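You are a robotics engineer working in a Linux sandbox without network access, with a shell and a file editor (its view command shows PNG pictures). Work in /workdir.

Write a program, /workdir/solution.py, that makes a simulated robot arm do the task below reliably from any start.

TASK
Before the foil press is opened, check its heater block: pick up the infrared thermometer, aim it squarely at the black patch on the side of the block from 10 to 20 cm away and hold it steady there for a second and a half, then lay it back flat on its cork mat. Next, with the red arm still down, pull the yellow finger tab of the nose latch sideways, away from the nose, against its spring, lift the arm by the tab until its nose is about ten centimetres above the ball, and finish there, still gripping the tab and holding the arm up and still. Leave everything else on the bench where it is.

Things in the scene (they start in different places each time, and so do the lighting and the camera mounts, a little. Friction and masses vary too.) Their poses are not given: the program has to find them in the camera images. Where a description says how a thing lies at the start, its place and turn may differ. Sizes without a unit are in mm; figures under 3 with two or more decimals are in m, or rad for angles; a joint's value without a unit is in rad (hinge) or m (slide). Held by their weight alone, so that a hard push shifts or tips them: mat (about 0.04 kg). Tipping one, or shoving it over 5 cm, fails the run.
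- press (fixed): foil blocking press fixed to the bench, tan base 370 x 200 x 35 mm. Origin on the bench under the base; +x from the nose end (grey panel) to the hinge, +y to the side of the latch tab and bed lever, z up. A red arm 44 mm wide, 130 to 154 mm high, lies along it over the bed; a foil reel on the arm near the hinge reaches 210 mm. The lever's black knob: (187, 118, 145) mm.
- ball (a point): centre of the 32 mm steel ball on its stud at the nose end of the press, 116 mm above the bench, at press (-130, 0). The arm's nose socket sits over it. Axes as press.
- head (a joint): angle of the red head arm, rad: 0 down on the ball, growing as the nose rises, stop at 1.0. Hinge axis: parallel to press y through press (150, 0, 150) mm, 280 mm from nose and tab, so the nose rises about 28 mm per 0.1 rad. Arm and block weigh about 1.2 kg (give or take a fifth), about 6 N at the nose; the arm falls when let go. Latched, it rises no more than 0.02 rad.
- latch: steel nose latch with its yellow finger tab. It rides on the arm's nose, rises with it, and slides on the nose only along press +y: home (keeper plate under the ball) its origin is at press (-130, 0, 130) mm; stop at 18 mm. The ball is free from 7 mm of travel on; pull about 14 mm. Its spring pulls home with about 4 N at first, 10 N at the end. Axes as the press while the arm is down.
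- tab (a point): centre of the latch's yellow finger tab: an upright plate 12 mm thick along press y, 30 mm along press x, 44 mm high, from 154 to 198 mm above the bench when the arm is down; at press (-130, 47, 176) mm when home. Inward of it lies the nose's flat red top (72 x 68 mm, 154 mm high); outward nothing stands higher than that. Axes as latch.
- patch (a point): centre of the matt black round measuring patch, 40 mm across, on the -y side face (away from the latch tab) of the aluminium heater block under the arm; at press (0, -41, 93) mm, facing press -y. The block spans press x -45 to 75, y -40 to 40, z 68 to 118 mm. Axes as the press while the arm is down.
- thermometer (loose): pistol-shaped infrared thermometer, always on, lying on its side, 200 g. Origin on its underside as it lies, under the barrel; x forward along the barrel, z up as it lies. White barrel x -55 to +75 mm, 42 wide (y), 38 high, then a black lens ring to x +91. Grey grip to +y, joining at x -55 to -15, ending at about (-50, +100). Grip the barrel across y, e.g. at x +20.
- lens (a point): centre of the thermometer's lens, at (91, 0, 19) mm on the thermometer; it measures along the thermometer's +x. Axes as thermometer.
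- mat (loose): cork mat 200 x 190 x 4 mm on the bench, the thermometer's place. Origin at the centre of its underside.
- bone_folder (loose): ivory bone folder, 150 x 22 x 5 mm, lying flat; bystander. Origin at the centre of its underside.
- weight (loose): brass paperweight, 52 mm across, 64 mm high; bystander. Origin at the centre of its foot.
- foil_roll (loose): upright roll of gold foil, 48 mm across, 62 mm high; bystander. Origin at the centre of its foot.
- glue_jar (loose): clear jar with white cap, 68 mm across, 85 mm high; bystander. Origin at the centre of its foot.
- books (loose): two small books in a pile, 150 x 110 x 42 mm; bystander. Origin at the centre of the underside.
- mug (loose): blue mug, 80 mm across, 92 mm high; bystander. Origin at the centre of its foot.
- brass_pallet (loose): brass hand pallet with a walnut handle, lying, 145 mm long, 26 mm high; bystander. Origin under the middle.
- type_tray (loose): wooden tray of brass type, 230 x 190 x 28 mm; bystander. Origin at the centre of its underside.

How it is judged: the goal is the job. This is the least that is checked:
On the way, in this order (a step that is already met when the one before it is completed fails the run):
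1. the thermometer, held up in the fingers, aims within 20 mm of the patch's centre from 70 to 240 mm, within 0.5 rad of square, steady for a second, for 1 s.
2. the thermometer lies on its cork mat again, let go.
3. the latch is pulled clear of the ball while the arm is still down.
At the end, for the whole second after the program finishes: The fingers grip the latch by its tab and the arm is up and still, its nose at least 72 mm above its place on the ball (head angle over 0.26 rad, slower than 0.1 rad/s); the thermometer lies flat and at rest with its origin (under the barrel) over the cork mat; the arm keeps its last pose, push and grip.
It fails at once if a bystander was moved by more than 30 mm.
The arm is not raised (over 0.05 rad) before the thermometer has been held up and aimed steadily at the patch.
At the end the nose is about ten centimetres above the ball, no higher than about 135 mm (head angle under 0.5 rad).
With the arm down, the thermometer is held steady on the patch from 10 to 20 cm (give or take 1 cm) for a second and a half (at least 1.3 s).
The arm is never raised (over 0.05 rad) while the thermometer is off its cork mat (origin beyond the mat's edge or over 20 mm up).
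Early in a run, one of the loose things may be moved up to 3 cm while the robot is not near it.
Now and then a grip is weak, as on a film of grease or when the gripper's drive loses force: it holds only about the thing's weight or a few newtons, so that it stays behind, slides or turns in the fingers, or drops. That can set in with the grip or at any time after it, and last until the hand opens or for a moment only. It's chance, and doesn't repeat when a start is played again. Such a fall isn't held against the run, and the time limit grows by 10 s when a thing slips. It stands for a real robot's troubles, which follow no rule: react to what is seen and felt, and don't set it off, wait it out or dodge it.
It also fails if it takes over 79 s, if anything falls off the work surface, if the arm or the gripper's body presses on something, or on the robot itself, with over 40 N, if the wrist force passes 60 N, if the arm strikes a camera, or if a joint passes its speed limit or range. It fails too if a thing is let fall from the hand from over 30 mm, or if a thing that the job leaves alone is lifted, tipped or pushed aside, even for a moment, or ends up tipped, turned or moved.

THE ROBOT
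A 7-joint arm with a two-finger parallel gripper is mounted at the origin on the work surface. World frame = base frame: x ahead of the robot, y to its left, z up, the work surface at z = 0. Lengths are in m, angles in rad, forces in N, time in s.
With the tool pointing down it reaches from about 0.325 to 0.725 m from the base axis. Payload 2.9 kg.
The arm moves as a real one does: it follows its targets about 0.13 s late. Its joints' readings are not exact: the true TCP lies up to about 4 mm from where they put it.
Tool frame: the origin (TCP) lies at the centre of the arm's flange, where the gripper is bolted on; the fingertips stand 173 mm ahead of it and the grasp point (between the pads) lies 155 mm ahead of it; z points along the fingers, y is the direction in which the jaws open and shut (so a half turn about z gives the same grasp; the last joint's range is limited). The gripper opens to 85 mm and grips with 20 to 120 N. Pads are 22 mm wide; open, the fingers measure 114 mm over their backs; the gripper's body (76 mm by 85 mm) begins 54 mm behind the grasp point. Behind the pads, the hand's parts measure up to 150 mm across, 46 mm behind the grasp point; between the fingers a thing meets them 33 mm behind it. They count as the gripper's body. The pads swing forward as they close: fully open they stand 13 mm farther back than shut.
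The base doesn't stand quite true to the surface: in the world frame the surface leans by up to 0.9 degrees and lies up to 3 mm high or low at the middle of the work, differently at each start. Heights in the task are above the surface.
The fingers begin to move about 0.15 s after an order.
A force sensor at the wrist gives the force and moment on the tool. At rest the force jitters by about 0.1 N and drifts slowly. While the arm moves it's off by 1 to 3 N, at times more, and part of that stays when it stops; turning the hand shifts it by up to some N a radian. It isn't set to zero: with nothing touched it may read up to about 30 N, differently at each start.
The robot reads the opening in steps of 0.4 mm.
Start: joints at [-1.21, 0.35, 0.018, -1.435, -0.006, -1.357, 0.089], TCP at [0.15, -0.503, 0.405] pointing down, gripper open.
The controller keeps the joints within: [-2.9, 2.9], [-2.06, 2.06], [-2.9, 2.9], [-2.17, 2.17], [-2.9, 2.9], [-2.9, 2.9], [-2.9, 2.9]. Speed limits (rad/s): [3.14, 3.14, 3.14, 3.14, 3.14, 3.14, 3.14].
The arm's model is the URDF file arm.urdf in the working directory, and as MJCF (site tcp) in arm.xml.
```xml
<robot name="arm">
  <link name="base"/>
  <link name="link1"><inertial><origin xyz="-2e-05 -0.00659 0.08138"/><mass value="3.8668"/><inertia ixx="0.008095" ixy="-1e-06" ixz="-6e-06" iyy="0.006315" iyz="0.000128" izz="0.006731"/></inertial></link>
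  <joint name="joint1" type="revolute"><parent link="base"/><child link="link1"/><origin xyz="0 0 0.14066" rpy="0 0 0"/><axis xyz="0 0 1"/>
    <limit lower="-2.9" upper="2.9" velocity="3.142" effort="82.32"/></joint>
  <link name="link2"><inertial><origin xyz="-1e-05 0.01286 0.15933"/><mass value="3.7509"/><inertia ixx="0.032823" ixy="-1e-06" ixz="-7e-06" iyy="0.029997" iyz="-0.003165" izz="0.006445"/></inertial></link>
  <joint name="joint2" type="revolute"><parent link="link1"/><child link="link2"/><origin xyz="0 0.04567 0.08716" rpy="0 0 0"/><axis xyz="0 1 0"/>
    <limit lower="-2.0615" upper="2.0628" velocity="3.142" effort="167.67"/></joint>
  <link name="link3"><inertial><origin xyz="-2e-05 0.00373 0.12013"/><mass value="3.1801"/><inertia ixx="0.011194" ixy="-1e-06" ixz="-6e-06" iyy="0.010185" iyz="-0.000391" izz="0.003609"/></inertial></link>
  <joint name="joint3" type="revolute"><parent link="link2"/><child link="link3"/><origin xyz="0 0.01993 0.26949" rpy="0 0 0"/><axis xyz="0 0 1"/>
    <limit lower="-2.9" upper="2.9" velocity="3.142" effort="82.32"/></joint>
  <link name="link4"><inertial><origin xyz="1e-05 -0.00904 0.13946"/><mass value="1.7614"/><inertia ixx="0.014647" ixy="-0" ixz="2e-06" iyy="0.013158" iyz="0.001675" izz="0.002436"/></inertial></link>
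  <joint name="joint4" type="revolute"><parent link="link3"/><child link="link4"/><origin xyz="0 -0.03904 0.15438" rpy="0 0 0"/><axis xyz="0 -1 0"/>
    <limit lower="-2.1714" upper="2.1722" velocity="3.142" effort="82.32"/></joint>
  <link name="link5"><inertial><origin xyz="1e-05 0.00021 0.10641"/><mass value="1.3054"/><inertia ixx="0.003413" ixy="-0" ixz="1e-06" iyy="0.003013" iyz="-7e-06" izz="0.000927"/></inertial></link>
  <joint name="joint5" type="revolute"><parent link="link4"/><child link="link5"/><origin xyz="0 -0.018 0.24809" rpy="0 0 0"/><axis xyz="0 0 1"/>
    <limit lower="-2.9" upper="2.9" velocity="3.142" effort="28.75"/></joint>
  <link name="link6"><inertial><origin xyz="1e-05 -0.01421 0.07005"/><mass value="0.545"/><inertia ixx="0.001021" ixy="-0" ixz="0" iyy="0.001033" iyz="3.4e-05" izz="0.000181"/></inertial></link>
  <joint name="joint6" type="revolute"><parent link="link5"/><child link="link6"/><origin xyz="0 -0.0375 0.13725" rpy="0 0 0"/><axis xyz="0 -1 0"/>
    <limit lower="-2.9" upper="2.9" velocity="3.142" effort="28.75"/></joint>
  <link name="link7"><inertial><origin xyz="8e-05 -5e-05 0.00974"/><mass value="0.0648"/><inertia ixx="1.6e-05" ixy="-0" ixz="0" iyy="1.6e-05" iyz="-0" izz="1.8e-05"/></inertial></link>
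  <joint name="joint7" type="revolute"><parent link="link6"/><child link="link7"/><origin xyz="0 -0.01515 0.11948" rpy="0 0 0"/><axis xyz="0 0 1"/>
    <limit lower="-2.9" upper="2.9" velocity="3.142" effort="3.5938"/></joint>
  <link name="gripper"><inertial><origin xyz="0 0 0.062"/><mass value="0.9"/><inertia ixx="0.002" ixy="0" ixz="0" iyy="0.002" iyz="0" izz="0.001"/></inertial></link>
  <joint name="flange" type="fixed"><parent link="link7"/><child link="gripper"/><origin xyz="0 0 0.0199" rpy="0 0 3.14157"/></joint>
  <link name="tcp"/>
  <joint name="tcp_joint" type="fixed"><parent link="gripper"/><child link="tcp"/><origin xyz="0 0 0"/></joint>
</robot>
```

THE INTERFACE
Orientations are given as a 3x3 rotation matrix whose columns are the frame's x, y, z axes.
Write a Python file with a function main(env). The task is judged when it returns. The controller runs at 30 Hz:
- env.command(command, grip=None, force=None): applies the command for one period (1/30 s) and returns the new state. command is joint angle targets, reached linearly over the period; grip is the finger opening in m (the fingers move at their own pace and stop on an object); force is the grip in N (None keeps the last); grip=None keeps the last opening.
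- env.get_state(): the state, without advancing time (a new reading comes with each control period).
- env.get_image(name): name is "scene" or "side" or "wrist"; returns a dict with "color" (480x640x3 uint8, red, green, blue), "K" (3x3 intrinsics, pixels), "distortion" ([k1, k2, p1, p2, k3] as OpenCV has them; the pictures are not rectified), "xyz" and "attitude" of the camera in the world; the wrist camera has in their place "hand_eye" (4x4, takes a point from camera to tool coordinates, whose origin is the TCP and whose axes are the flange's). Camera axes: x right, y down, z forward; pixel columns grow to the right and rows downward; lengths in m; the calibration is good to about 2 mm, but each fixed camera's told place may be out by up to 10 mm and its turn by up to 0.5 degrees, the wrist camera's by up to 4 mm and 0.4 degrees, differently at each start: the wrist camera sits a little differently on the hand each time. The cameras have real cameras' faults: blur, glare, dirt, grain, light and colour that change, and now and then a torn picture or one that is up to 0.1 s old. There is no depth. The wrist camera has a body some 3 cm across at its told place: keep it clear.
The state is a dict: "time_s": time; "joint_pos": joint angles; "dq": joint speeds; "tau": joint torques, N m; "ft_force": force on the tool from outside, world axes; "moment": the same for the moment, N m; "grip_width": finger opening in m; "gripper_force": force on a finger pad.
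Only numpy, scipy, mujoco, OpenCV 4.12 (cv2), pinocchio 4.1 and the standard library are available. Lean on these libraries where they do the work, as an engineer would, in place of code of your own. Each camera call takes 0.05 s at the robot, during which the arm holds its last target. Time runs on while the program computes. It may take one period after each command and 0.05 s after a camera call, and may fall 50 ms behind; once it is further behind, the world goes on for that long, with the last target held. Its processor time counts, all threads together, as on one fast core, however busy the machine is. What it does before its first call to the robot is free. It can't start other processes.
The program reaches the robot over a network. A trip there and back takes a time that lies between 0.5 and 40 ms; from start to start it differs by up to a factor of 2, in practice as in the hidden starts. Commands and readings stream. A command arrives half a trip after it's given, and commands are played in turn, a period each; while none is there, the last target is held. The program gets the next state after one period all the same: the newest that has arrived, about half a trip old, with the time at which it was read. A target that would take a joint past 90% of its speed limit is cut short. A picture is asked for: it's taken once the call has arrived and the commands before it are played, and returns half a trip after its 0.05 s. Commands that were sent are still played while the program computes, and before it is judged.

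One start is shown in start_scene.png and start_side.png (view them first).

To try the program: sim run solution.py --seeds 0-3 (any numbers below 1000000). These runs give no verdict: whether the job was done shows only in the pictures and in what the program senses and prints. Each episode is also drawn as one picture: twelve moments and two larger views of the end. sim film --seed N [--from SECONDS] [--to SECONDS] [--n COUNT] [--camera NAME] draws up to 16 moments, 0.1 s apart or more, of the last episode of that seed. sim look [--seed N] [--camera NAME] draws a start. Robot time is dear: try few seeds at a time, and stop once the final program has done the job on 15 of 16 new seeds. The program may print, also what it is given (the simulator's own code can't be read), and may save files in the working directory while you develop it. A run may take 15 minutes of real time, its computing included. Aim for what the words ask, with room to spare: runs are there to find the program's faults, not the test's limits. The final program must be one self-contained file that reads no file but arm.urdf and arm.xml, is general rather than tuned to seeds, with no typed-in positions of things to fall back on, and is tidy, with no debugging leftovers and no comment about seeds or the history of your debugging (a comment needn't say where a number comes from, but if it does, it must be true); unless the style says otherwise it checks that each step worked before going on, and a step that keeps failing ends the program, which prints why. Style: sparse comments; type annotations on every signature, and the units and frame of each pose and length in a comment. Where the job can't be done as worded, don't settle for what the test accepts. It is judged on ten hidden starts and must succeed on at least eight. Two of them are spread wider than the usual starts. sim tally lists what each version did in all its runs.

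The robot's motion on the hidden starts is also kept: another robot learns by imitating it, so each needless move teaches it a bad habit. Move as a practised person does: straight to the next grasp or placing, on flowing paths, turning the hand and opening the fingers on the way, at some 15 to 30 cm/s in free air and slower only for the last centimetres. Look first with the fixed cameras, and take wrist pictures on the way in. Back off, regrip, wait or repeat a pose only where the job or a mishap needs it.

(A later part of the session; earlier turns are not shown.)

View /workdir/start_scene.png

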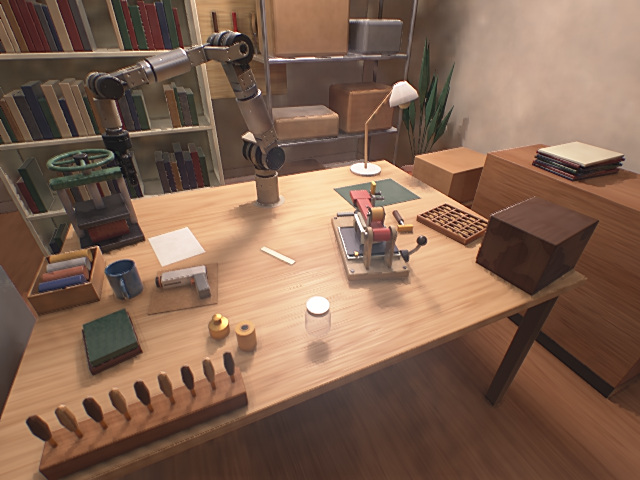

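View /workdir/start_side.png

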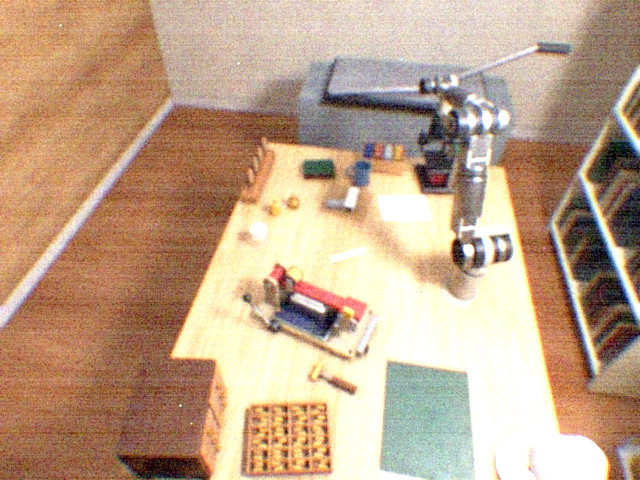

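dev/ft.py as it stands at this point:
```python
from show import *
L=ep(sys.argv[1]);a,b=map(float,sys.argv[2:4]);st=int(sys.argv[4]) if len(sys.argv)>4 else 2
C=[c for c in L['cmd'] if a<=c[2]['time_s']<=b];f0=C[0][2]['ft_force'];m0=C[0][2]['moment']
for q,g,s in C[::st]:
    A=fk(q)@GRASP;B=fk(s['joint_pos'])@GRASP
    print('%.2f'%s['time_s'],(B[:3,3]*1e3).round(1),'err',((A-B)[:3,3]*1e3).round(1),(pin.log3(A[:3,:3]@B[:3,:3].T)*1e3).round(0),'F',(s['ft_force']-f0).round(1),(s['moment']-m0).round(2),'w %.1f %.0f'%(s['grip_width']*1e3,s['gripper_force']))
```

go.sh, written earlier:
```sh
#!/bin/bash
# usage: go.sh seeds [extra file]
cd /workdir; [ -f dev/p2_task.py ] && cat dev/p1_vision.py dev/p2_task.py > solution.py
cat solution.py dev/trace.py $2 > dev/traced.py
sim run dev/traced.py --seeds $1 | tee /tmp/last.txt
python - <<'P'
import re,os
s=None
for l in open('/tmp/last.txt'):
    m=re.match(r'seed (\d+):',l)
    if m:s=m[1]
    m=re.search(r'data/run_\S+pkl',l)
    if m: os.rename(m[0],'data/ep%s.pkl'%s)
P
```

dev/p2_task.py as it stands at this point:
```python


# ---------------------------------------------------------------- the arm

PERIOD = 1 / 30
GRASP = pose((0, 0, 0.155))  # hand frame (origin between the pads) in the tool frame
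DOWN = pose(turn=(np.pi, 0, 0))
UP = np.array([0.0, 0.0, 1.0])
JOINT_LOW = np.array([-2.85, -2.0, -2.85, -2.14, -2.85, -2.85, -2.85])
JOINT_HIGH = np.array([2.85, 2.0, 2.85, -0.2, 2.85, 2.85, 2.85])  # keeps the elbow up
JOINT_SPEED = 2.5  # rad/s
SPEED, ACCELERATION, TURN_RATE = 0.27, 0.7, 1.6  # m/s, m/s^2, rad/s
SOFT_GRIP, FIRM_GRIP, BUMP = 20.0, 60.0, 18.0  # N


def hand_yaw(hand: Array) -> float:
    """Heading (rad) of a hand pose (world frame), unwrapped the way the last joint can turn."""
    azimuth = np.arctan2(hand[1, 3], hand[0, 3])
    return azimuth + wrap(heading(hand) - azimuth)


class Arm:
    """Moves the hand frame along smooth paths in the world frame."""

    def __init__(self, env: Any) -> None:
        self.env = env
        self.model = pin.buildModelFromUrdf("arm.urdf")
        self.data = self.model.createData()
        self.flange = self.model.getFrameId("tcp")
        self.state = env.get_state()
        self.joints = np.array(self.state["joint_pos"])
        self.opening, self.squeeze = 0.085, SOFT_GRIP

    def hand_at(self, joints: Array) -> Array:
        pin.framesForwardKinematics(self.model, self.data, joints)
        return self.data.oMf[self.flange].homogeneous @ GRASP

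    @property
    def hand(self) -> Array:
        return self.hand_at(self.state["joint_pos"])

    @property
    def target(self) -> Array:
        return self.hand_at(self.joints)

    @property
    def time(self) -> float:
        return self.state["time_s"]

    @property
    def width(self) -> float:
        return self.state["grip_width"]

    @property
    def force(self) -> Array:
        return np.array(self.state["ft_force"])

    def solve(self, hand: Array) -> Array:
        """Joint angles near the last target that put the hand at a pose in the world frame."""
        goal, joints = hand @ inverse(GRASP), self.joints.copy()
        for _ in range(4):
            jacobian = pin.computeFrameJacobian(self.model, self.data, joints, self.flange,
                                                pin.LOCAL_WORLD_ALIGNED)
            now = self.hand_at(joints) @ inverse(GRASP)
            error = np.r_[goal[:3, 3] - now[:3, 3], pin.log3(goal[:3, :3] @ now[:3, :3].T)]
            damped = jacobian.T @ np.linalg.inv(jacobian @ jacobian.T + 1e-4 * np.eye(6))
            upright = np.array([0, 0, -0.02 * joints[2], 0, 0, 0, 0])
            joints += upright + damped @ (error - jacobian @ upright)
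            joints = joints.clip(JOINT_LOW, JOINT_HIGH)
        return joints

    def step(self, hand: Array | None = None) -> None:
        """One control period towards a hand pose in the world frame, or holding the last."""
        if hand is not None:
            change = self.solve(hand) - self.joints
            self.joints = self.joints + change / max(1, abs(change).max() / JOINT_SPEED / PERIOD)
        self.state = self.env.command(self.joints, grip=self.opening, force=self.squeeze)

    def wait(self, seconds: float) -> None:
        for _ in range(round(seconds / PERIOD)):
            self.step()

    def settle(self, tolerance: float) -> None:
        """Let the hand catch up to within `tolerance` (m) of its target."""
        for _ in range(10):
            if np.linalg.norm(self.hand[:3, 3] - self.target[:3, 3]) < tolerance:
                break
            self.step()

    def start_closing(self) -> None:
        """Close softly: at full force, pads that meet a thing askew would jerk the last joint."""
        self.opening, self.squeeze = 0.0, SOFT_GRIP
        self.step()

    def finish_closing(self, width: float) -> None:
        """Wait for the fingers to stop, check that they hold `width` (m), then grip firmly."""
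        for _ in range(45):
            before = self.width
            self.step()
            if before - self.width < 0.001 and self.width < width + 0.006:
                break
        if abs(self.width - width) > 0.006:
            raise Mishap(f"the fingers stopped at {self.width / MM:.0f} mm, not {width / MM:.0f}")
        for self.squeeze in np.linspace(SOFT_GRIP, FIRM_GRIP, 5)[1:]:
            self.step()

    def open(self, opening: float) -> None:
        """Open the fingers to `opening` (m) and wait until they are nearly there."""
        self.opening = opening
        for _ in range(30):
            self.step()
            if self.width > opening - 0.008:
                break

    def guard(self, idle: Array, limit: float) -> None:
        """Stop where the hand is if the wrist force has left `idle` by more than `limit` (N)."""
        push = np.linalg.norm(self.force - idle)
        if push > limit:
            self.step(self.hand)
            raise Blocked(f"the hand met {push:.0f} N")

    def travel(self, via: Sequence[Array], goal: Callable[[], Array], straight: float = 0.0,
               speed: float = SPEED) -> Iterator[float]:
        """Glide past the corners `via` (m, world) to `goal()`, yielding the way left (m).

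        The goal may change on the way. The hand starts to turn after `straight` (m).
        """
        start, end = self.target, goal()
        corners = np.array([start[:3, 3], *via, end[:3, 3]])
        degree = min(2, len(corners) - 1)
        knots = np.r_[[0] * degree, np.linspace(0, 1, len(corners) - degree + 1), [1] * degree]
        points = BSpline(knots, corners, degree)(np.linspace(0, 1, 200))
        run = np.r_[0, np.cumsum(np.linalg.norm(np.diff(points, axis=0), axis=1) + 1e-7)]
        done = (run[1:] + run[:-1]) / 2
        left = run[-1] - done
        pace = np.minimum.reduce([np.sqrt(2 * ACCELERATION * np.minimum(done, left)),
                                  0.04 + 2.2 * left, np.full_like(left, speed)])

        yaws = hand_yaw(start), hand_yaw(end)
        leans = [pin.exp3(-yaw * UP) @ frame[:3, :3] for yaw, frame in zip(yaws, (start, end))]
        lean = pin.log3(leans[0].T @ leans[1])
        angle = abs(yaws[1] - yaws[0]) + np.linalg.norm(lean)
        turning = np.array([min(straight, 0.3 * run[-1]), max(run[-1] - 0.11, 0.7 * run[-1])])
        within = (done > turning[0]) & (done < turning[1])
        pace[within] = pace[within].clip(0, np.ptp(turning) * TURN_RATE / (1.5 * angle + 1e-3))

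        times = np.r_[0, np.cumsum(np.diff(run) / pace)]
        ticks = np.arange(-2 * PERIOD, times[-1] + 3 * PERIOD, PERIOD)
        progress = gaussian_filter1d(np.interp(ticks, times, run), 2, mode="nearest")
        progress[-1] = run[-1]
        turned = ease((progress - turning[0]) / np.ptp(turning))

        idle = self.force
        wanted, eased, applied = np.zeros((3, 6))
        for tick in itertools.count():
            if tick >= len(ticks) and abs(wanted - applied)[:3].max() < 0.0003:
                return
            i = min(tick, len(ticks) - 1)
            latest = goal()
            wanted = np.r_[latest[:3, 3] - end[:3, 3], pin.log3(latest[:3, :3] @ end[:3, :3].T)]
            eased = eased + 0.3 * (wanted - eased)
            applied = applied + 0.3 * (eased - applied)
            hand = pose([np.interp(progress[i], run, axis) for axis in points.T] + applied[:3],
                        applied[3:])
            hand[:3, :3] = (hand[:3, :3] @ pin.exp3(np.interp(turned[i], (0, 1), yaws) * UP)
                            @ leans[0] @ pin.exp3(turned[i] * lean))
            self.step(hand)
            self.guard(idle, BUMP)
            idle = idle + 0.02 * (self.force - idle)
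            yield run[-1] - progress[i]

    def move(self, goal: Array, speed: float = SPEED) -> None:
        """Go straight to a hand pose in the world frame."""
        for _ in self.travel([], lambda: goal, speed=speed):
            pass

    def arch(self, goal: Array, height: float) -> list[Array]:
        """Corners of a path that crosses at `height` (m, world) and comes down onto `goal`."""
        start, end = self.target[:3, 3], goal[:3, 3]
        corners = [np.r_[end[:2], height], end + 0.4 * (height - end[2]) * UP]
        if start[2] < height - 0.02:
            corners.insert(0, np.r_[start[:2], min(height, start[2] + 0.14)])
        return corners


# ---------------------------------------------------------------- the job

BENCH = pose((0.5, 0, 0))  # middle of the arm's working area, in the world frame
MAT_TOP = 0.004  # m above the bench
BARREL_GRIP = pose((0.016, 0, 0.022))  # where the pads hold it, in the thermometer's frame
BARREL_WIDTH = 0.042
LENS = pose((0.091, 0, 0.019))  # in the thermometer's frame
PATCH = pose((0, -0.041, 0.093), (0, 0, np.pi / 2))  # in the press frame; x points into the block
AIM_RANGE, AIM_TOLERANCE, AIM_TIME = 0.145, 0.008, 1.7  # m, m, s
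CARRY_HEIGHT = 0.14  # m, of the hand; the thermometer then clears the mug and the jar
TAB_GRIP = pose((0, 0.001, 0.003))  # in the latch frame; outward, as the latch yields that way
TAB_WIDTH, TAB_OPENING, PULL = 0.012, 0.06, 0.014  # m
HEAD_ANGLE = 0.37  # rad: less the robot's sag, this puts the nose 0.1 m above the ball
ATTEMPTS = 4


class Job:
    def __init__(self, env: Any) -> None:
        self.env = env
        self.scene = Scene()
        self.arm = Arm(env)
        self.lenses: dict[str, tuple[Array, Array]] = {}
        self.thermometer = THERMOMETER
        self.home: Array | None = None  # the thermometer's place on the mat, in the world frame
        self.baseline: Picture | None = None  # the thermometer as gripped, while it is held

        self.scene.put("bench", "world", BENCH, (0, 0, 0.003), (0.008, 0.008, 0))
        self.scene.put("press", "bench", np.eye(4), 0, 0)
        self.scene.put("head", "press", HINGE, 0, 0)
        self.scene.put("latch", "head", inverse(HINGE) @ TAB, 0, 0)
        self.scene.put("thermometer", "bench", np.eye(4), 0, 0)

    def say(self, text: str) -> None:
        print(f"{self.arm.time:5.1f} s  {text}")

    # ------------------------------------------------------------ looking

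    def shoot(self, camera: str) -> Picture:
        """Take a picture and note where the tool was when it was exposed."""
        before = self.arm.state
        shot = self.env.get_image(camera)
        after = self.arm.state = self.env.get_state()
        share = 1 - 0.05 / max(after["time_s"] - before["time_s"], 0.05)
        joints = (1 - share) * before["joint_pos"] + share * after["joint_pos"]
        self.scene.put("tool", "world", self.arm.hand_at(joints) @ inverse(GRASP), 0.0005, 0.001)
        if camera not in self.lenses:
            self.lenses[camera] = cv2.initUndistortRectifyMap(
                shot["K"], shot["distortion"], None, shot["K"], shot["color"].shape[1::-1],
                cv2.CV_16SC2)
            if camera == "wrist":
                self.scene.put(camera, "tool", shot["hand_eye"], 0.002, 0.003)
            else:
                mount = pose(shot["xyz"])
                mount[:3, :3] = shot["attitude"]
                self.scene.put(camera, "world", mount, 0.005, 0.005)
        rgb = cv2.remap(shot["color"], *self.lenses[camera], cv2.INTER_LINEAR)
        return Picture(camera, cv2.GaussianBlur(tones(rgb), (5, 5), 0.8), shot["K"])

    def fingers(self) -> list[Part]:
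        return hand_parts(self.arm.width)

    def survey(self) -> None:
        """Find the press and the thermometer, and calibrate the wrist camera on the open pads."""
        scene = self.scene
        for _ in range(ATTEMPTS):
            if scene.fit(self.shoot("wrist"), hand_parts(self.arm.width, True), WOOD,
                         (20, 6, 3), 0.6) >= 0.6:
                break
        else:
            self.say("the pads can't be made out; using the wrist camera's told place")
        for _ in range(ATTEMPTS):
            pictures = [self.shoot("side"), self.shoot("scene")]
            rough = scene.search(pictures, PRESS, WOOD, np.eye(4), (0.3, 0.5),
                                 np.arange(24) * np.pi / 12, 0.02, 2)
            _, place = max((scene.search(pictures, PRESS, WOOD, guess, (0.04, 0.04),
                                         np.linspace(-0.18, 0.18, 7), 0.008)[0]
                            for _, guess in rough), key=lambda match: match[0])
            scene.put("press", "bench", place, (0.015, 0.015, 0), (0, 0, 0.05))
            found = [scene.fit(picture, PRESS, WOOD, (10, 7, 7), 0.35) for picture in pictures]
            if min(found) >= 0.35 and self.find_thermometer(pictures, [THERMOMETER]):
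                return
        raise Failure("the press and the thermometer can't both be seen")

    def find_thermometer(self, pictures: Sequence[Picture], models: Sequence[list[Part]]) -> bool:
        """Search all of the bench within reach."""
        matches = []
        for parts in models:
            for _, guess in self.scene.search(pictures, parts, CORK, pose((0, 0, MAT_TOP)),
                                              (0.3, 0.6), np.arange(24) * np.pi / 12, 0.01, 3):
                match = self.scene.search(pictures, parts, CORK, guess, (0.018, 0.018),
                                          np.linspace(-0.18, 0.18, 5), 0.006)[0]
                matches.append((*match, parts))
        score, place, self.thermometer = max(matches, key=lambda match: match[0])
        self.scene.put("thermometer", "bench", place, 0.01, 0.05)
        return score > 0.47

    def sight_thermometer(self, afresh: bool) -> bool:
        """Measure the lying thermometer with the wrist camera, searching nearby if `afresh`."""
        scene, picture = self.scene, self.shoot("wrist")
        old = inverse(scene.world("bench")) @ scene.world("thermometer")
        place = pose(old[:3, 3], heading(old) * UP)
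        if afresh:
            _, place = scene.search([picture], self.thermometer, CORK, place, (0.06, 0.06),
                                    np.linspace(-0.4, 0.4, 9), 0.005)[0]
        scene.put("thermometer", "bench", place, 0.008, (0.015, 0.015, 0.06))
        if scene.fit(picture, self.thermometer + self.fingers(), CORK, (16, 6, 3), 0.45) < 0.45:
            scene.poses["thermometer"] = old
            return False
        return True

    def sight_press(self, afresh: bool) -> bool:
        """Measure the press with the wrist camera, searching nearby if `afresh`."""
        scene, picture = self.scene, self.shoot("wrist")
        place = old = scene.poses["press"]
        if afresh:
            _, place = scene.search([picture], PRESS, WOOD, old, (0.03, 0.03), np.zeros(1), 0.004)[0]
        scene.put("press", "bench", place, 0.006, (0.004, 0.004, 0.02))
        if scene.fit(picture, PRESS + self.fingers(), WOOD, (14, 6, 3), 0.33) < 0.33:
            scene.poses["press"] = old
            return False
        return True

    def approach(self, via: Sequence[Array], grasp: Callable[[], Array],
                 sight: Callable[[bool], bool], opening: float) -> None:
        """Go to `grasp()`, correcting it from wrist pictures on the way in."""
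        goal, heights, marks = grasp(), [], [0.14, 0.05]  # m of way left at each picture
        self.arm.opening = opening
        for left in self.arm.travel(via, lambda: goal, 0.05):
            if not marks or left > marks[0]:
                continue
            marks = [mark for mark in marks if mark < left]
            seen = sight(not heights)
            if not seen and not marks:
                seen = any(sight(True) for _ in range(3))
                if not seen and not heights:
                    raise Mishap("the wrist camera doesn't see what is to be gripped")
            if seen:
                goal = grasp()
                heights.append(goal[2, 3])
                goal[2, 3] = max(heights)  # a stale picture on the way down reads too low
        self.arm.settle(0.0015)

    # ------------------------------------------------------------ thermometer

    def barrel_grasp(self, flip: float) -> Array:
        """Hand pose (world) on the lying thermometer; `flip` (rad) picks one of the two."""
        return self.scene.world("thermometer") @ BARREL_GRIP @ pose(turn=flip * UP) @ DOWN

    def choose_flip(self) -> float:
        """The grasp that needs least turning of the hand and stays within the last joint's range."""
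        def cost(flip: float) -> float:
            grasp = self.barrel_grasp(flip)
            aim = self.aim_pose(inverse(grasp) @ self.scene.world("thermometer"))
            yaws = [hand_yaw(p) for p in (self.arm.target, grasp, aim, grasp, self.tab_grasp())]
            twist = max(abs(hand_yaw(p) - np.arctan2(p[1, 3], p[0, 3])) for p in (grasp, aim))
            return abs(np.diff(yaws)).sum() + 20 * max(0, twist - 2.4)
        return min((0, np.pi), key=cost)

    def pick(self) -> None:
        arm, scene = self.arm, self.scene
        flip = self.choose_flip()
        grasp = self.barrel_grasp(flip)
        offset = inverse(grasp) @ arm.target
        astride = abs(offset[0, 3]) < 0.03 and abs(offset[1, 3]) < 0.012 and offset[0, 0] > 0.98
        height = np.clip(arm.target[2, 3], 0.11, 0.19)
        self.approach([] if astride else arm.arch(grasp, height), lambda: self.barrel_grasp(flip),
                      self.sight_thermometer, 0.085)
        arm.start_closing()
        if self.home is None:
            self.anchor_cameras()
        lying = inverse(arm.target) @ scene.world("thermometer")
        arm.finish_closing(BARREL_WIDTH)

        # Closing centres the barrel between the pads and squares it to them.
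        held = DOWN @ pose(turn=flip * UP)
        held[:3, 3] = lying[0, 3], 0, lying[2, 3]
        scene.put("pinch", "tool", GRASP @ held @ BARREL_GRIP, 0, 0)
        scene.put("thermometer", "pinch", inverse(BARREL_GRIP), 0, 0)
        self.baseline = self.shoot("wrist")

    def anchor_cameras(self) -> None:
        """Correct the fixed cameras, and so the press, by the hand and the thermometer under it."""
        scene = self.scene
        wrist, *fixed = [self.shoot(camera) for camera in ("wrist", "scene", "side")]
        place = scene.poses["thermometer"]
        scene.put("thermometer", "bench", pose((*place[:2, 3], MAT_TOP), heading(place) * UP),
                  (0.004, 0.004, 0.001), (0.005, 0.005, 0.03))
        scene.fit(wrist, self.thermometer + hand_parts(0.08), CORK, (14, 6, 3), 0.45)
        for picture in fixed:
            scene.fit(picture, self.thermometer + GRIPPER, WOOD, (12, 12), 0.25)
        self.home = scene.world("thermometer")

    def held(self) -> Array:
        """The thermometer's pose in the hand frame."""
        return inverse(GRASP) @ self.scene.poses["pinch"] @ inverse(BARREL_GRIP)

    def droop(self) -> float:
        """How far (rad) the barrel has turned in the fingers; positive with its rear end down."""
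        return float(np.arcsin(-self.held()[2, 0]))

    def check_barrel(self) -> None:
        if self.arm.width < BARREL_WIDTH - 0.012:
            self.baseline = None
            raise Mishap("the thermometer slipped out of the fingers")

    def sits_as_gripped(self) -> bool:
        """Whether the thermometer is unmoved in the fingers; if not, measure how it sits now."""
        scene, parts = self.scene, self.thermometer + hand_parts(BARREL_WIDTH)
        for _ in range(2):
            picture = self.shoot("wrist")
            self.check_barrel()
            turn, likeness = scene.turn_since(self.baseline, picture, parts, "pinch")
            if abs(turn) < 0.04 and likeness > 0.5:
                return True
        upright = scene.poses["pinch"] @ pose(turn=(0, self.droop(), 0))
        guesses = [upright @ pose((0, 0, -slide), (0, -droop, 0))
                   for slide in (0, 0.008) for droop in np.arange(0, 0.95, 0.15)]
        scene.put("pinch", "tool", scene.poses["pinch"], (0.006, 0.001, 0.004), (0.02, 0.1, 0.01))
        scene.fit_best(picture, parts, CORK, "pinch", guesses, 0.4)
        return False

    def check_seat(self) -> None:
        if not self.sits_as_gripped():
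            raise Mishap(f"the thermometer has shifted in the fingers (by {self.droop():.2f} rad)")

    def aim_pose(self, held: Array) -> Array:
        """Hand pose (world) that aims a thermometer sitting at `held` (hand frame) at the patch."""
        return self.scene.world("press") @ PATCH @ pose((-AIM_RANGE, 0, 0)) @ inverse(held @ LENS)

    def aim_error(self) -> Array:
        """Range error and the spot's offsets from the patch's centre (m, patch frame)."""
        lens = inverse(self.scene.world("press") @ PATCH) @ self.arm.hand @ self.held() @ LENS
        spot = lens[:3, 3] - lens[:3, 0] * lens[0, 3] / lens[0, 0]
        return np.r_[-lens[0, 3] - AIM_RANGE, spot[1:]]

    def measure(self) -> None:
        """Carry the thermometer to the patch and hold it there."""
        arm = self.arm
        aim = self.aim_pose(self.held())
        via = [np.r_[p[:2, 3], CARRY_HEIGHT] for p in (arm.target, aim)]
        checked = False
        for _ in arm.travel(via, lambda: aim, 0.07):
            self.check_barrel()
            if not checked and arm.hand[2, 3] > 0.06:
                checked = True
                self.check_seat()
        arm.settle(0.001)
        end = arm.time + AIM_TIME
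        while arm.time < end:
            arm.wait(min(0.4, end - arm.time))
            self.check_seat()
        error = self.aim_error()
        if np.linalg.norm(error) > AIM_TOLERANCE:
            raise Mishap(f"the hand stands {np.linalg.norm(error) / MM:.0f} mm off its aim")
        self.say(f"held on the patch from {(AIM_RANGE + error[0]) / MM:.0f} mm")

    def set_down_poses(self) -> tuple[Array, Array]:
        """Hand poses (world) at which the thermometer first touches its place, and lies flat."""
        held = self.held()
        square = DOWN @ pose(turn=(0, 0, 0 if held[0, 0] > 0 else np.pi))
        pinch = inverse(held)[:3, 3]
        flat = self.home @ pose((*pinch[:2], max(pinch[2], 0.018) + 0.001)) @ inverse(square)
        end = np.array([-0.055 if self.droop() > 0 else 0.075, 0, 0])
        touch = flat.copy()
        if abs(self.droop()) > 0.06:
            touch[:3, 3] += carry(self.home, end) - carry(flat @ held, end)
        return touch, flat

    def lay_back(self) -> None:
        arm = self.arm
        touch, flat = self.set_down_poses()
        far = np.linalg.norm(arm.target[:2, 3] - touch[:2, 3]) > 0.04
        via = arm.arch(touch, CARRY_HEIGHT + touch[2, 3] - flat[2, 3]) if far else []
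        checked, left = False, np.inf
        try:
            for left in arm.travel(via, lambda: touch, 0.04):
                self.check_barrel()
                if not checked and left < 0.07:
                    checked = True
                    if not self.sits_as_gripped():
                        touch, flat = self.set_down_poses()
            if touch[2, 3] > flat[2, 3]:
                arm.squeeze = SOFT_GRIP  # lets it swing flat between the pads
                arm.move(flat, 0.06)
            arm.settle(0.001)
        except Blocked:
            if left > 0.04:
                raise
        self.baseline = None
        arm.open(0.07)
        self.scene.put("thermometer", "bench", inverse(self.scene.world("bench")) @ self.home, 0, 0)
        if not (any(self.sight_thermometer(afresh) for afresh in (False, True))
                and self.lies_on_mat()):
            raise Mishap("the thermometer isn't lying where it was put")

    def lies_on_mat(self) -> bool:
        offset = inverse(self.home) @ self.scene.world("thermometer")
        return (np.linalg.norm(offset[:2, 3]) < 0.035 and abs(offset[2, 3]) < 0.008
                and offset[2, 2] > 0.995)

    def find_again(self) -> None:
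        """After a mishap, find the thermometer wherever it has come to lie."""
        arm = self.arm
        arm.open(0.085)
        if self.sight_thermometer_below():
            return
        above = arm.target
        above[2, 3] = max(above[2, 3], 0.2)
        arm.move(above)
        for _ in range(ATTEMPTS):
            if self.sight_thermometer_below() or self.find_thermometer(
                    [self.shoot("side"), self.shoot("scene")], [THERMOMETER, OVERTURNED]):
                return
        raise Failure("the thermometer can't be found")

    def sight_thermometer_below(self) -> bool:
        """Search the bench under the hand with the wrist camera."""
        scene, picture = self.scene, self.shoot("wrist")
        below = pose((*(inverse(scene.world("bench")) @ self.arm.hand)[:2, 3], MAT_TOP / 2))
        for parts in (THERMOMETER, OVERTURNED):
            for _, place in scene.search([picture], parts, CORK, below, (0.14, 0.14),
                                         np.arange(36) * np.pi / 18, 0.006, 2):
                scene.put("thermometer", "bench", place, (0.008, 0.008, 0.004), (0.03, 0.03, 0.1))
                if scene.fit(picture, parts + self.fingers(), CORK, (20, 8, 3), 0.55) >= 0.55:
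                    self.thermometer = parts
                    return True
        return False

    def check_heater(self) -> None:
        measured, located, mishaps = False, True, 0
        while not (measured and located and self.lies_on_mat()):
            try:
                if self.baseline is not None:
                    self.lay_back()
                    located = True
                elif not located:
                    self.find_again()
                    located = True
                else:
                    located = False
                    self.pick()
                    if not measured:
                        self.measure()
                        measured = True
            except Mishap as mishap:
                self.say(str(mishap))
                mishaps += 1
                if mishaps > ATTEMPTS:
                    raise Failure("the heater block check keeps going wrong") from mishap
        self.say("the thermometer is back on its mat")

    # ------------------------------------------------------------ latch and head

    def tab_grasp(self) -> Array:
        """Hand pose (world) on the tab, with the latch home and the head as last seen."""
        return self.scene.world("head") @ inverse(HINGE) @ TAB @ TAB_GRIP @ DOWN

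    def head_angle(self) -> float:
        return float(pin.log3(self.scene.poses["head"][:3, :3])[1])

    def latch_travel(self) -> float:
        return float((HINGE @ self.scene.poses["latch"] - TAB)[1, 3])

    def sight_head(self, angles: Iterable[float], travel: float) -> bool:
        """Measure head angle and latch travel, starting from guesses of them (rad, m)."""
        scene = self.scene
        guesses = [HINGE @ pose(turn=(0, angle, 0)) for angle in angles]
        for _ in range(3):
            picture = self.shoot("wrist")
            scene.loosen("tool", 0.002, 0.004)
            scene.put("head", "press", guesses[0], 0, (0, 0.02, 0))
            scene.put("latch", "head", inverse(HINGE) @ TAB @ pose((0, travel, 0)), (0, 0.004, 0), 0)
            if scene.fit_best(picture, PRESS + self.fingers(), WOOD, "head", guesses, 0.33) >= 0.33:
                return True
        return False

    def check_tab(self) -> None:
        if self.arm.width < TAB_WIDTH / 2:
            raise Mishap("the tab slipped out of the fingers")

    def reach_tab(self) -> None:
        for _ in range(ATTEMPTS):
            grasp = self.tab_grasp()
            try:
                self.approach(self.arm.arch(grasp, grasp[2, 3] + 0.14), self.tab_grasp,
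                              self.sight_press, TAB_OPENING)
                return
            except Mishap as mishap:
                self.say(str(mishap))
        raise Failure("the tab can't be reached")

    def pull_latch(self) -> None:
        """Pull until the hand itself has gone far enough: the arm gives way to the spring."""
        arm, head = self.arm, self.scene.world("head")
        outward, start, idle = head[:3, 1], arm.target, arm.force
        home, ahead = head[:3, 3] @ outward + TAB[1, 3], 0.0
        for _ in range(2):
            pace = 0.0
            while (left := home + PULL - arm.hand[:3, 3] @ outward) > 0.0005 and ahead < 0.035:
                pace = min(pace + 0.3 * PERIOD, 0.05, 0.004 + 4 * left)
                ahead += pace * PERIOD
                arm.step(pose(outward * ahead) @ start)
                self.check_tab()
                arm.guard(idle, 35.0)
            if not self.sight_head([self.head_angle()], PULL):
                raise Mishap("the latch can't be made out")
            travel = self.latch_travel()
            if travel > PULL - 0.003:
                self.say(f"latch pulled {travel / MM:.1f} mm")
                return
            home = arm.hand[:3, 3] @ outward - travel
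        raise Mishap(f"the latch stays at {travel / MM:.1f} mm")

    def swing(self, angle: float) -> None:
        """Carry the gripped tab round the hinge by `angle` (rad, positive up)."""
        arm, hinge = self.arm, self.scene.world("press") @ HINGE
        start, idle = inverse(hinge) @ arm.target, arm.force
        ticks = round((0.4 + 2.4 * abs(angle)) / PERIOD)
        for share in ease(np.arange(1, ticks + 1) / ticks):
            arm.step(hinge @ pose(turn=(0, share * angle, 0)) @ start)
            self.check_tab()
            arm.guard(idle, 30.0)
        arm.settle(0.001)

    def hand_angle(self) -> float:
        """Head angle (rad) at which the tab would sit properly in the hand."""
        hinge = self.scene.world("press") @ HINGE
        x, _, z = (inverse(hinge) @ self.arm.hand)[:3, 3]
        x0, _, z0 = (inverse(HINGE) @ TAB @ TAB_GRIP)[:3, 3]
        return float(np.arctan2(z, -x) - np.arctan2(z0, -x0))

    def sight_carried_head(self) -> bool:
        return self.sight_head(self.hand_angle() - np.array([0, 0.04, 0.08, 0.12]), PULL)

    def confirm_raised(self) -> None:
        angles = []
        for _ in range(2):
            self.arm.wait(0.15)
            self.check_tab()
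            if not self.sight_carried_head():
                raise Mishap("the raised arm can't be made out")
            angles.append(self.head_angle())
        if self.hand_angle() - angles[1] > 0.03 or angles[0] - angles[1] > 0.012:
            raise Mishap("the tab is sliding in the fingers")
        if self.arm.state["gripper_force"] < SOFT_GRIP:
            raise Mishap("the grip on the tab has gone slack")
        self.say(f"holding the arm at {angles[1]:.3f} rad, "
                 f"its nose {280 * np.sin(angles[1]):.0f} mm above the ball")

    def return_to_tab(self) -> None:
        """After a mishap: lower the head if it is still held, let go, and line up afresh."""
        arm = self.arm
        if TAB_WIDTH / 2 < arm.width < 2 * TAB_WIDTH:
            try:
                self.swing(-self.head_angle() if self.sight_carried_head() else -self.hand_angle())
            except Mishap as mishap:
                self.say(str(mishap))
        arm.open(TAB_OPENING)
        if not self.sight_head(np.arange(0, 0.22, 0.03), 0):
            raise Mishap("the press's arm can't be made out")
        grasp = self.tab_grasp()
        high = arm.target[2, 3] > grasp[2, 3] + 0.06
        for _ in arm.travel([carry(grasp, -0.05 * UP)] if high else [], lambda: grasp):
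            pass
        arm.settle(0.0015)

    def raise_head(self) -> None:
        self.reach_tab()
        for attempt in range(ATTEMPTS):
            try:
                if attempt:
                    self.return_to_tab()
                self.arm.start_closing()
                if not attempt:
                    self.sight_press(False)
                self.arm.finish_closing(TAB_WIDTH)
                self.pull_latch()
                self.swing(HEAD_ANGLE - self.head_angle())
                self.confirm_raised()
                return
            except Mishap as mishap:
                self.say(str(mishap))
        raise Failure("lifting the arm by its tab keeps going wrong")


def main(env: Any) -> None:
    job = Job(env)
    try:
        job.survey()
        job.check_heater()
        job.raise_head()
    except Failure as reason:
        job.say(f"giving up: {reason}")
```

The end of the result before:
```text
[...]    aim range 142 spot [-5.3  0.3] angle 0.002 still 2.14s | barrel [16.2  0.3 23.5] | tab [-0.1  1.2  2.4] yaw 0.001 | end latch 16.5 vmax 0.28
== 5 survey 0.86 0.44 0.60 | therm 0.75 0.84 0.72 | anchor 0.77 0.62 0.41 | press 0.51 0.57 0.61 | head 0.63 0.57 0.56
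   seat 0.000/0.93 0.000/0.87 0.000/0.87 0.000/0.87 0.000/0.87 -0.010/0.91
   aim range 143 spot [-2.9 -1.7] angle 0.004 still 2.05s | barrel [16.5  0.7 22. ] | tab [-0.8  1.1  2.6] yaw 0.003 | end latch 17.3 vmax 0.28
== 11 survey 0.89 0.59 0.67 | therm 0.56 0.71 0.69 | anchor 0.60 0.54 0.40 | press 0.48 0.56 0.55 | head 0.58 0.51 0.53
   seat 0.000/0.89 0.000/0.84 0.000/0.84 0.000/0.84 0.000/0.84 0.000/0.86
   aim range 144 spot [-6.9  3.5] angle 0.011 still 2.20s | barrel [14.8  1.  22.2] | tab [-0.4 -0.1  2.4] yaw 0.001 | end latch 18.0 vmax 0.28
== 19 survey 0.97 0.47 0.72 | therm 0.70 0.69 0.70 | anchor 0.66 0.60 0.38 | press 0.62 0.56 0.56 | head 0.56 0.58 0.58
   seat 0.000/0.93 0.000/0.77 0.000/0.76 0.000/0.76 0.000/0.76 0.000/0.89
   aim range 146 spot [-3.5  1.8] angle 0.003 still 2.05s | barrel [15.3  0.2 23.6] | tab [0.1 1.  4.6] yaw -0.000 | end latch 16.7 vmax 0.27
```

```bash
cd /workdir/dev; export OMP_NUM_THREADS=1 OPENBLAS_NUM_THREADS=1; python ft.py 9 6 8.6 4; python - <<'E'
s=open('p2_task.py').read()
a=s.index("    def swing");b=s.index("    def hand_angle")
s=s[:a]+'''    def swing(self, angle: float) -> None:
        """Carry the gripped tab round the hinge by `angle` (rad, positive up), keeping the pull."""
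        arm, hinge = self.arm, self.scene.world("press") @ HINGE
        start, idle = inverse(hinge) @ arm.target, arm.force
        outward = arm.hand[:3, 3] @ hinge[:3, 1]
        ticks = round((0.4 + 2.4 * abs(angle)) / PERIOD)
        for share in ease(np.arange(1, ticks + 1) / ticks):
            start[1, 3] += 0.1 * (outward - arm.hand[:3, 3] @ hinge[:3, 1])
            arm.step(hinge @ pose(turn=(0, share * angle, 0)) @ start)
            self.check_tab()
            arm.guard(idle, 30.0)
        arm.settle(0.001)

'''+s[b:]
open('p2_task.py','w').write(s)
E
cat > fault.py <<'E'

_st={}
def _once(name,cond):
    t=_J[0].arm.time
    if name not in _st and cond: _st[name]=t;print('   [inject %s at %.1f]'%(name,t))
    return t-_st[name] if name in _st else 1e9
def FAULT(s,grip):
    j=_J[0];a=j.arm;z=a.hand[2,3];w=a.width
    if j.baseline is not None:
        if 'behind' in MODE and _once('behind',True)<.55: return .046
        if 'turn' in MODE and _once('turn',z>.11 )<TURN_T: return TURN_W
        if 'late' in MODE and _once('late',abs(j.aim_error()[0])<.002)-.8>0 and _once('late2',a.time-_st.get('late',1e9)>.8)<TURN_T: return TURN_W
        if 'drop' in MODE and _once('drop',abs(j.aim_error()[0])<.002)<.2: return .06
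    elif w<.03 and z>.15:
        if 'tablost' in MODE and _once('tablost',z>.235)<.3: return .02
        if 'tabslide' in MODE and _once('tabslide',z>.25)<TAB_T: return TAB_W
        if 'tabstay' in MODE and _once('tabstay',z>.183 and a.force is not None and j.scene.poses['latch'][1,3]>.055)<.45: return .014
    return grip
E
mk(){ (echo "MODE=$2;TURN_T=$3;TURN_W=$4;TAB_T=$5;TAB_W=$6"; cat fault.py) > /tmp/f_$1.py; }
mk a "('behind','tablost')" 0 0 0 0; mk b "('turn','tabslide')" .1 .0425 .07 .0125;  mk c "('drop','tabstay')" 0 0 0 0
./go.sh 2 /tmp/f_a.py; ./go.sh 5 /tmp/f_b.py; ./go.sh 19 /tmp/f_c.py
```

```text
6.03 [573.7 -75.8 125.3] err [-2.1  5.7 -9.5] [-0. -1. -9.] F [0. 0. 0.] [0. 0. 0.] w 41.2 61
6.16 [572.6 -69.  118.5] err [ -1.5   3.  -12.2] [ 1.  5. -5.] F [-0.8 -0.5  0.6] [ 0.    0.03 -0.  ] w 41.2 61
6.29 [571.8 -66.2 109.1] err [ -0.9   1.5 -10.2] [ 1.  5. -2.] F [-0.9 -0.5  0.4] [-0.01 -0.    0.  ] w 41.2 61
6.42 [571.1 -65.3 100.4] err [-0.3  0.8 -5.6] [ 0.  2. -0.] F [-0.7 -0.4  0.4] [-0.02 -0.01 -0.  ] w 41.2 61
6.56 [570.9 -65.2  95.9] err [-0.   0.6 -1.6] [0. 1. 1.] F [-0.4 -0.3  0.2] [-0.03 -0.01  0.01] w 41.2 61
6.69 [570.9 -65.3  94.8] err [-0.   0.8 -0.5] [0. 1. 2.] F [-0.6 -0.6  0.5] [-0.03 -0.01  0.01] w 41.2 61
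6.83 [570.8 -65.6  94.5] err [ 0.   1.1 -0.2] [0. 0. 2.] F [-0.6 -0.5  0.7] [-0.03 -0.01  0.  ] w 41.2 61
6.96 [570.7 -66.2  94.4] err [ 0.1  1.6 -0.1] [0. 0. 3.] F [-0.6 -0.9  0.5] [-0.02 -0.01 -0.01] w 41.2 61
7.15 [570.5 -67.3  94.3] err [ 0.3  2.8 -0. ] [0. 0. 5.] F [-0.6 -0.9  0.3] [-0.02 -0.01 -0.  ] w 41.2 61
7.28 [570.6 -66.4  94.3] err [ 0.2  1.8 -0. ] [0. 0. 3.] F [-0.7 -0.6  0.2] [-0.01 -0.    0.  ] w 41.2 61
7.42 [570.8 -65.4  94.3] err [ 0.1  0.8 -0. ] [0. 0. 1.] F [-0.6 -0.8  0.5] [-0.03 -0.01  0.  ] w 41.2 61
7.60 [570.8 -64.7  94.3] err [ 0.   0.2 -0. ] [0. 0. 0.] F [-0.7 -0.7  0.4] [-0.02 -0.01 -0.  ] w 41.2 61
7.73 [570.8 -64.6  94.3] err [ 0.   0.1 -0. ] [0. 0. 0.] F [-0.4 -0.7  0.5] [-0.02 -0.02  0.  ] w 41.2 61
7.87 [570.8 -64.6  94.3] err [ 0.   0.1 -0. ] [0. 0. 0.] F [-0.6 -0.7  0.5] [-0.02 -0.    0.01] w 41.2 61
8.05 [570.8 -64.6  94.3] err [ 0.   0.1 -0. ] [ 0.  0. -0.] F [-0.5 -0.8  0.4] [-0.03 -0.01  0.  ] w 41.2 61
8.18 [570.8 -64.6  94.3] err [ 0.   0.1 -0. ] [ 0.  0. -0.] F [-0.6 -0.7  0.5] [-0.03 -0.01  0.01] w 41.2 61
8.32 [570.8 -64.6  94.3] err [ 0.   0.1 -0. ] [0. 0. 0.] F [-0.8 -0.7  0.6] [-0.03 -0.01  0.  ] w 41.2 61
8.51 [570.8 -64.6  94.3] err [0.  0.1 1.2] [ 0.  0. -0.] F [-0.6 -0.8  0.4] [-0.03 -0.01  0.  ] w 41.2 61
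seed 2: ran (28.19 s, 0.79 s of it while the program computed)
  peaks (forces smoothed over 0.04 s; joint_speed as a share of its limit): {'wrist_N': 24.05, 'joint_speed': 0.45}
  printed:
       [inject behind at 4.7]
      5.4 s  the thermometer has shifted in the fingers (by -0.00 rad)
      5.8 s  the thermometer slipped out of the fingers
     12.3 s  held on the patch from 145 mm
     14.7 s  the thermometer is back on its mat
     19.7 s  latch pulled 13.5 mm
       [inject tablost at 20.6]
     21.5 s  the tab slipped out of the fingers
     24.9 s  latch pulled 13.8 mm
     26.8 s  holding the arm at 0.374 rad, its nose 102 mm above the ball
    data/run_1799221928_1679.pkl
seed 2 drawn, picture: /workdir/pics/film_38_2.png
1 run
seed 5: ran (22.63 s, 0.21 s of it while the program computed)
  peaks (forces smoothed over 0.04 s; joint_speed as a share of its limit): {'wrist_N': 19.34, 'joint_speed': 0.45}
  printed:
       [inject turn at 4.8]
      5.2 s  the thermometer slipped out of the fingers
     11.6 s  held on the patch from 145 mm
     14.2 s  the thermometer is back on its mat
     19.2 s  latch pulled 13.4 mm
       [inject tabslide at 20.2]
     21.2 s  holding the arm at 0.358 rad, its nose 98 mm above the ball
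    data/run_1799221981_3838.pkl
seed 5 drawn, picture: /workdir/pics/film_39_5.png
1 run
seed 19: ran (24.42 s, 0.39 s of it while the program computed)
  peaks (forces smoothed over 0.04 s; joint_speed as a share of its limit): {'wrist_N': 17.71, 'joint_speed': 0.44}
  printed:
       [inject drop at 6.2]
      7.2 s  the thermometer slipped out of the fingers
     13.8 s  held on the patch from 145 mm
     16.3 s  the thermometer is back on its mat
     20.9 s  latch pulled 13.4 mm
       [inject tabstay at 21.3]
     23.0 s  holding the arm at 0.361 rad, its nose 99 mm above the ball
    data/run_1799222045_5777.pkl
seed 19 drawn, picture: /workdir/pics/film_40_19.png
1 run
```

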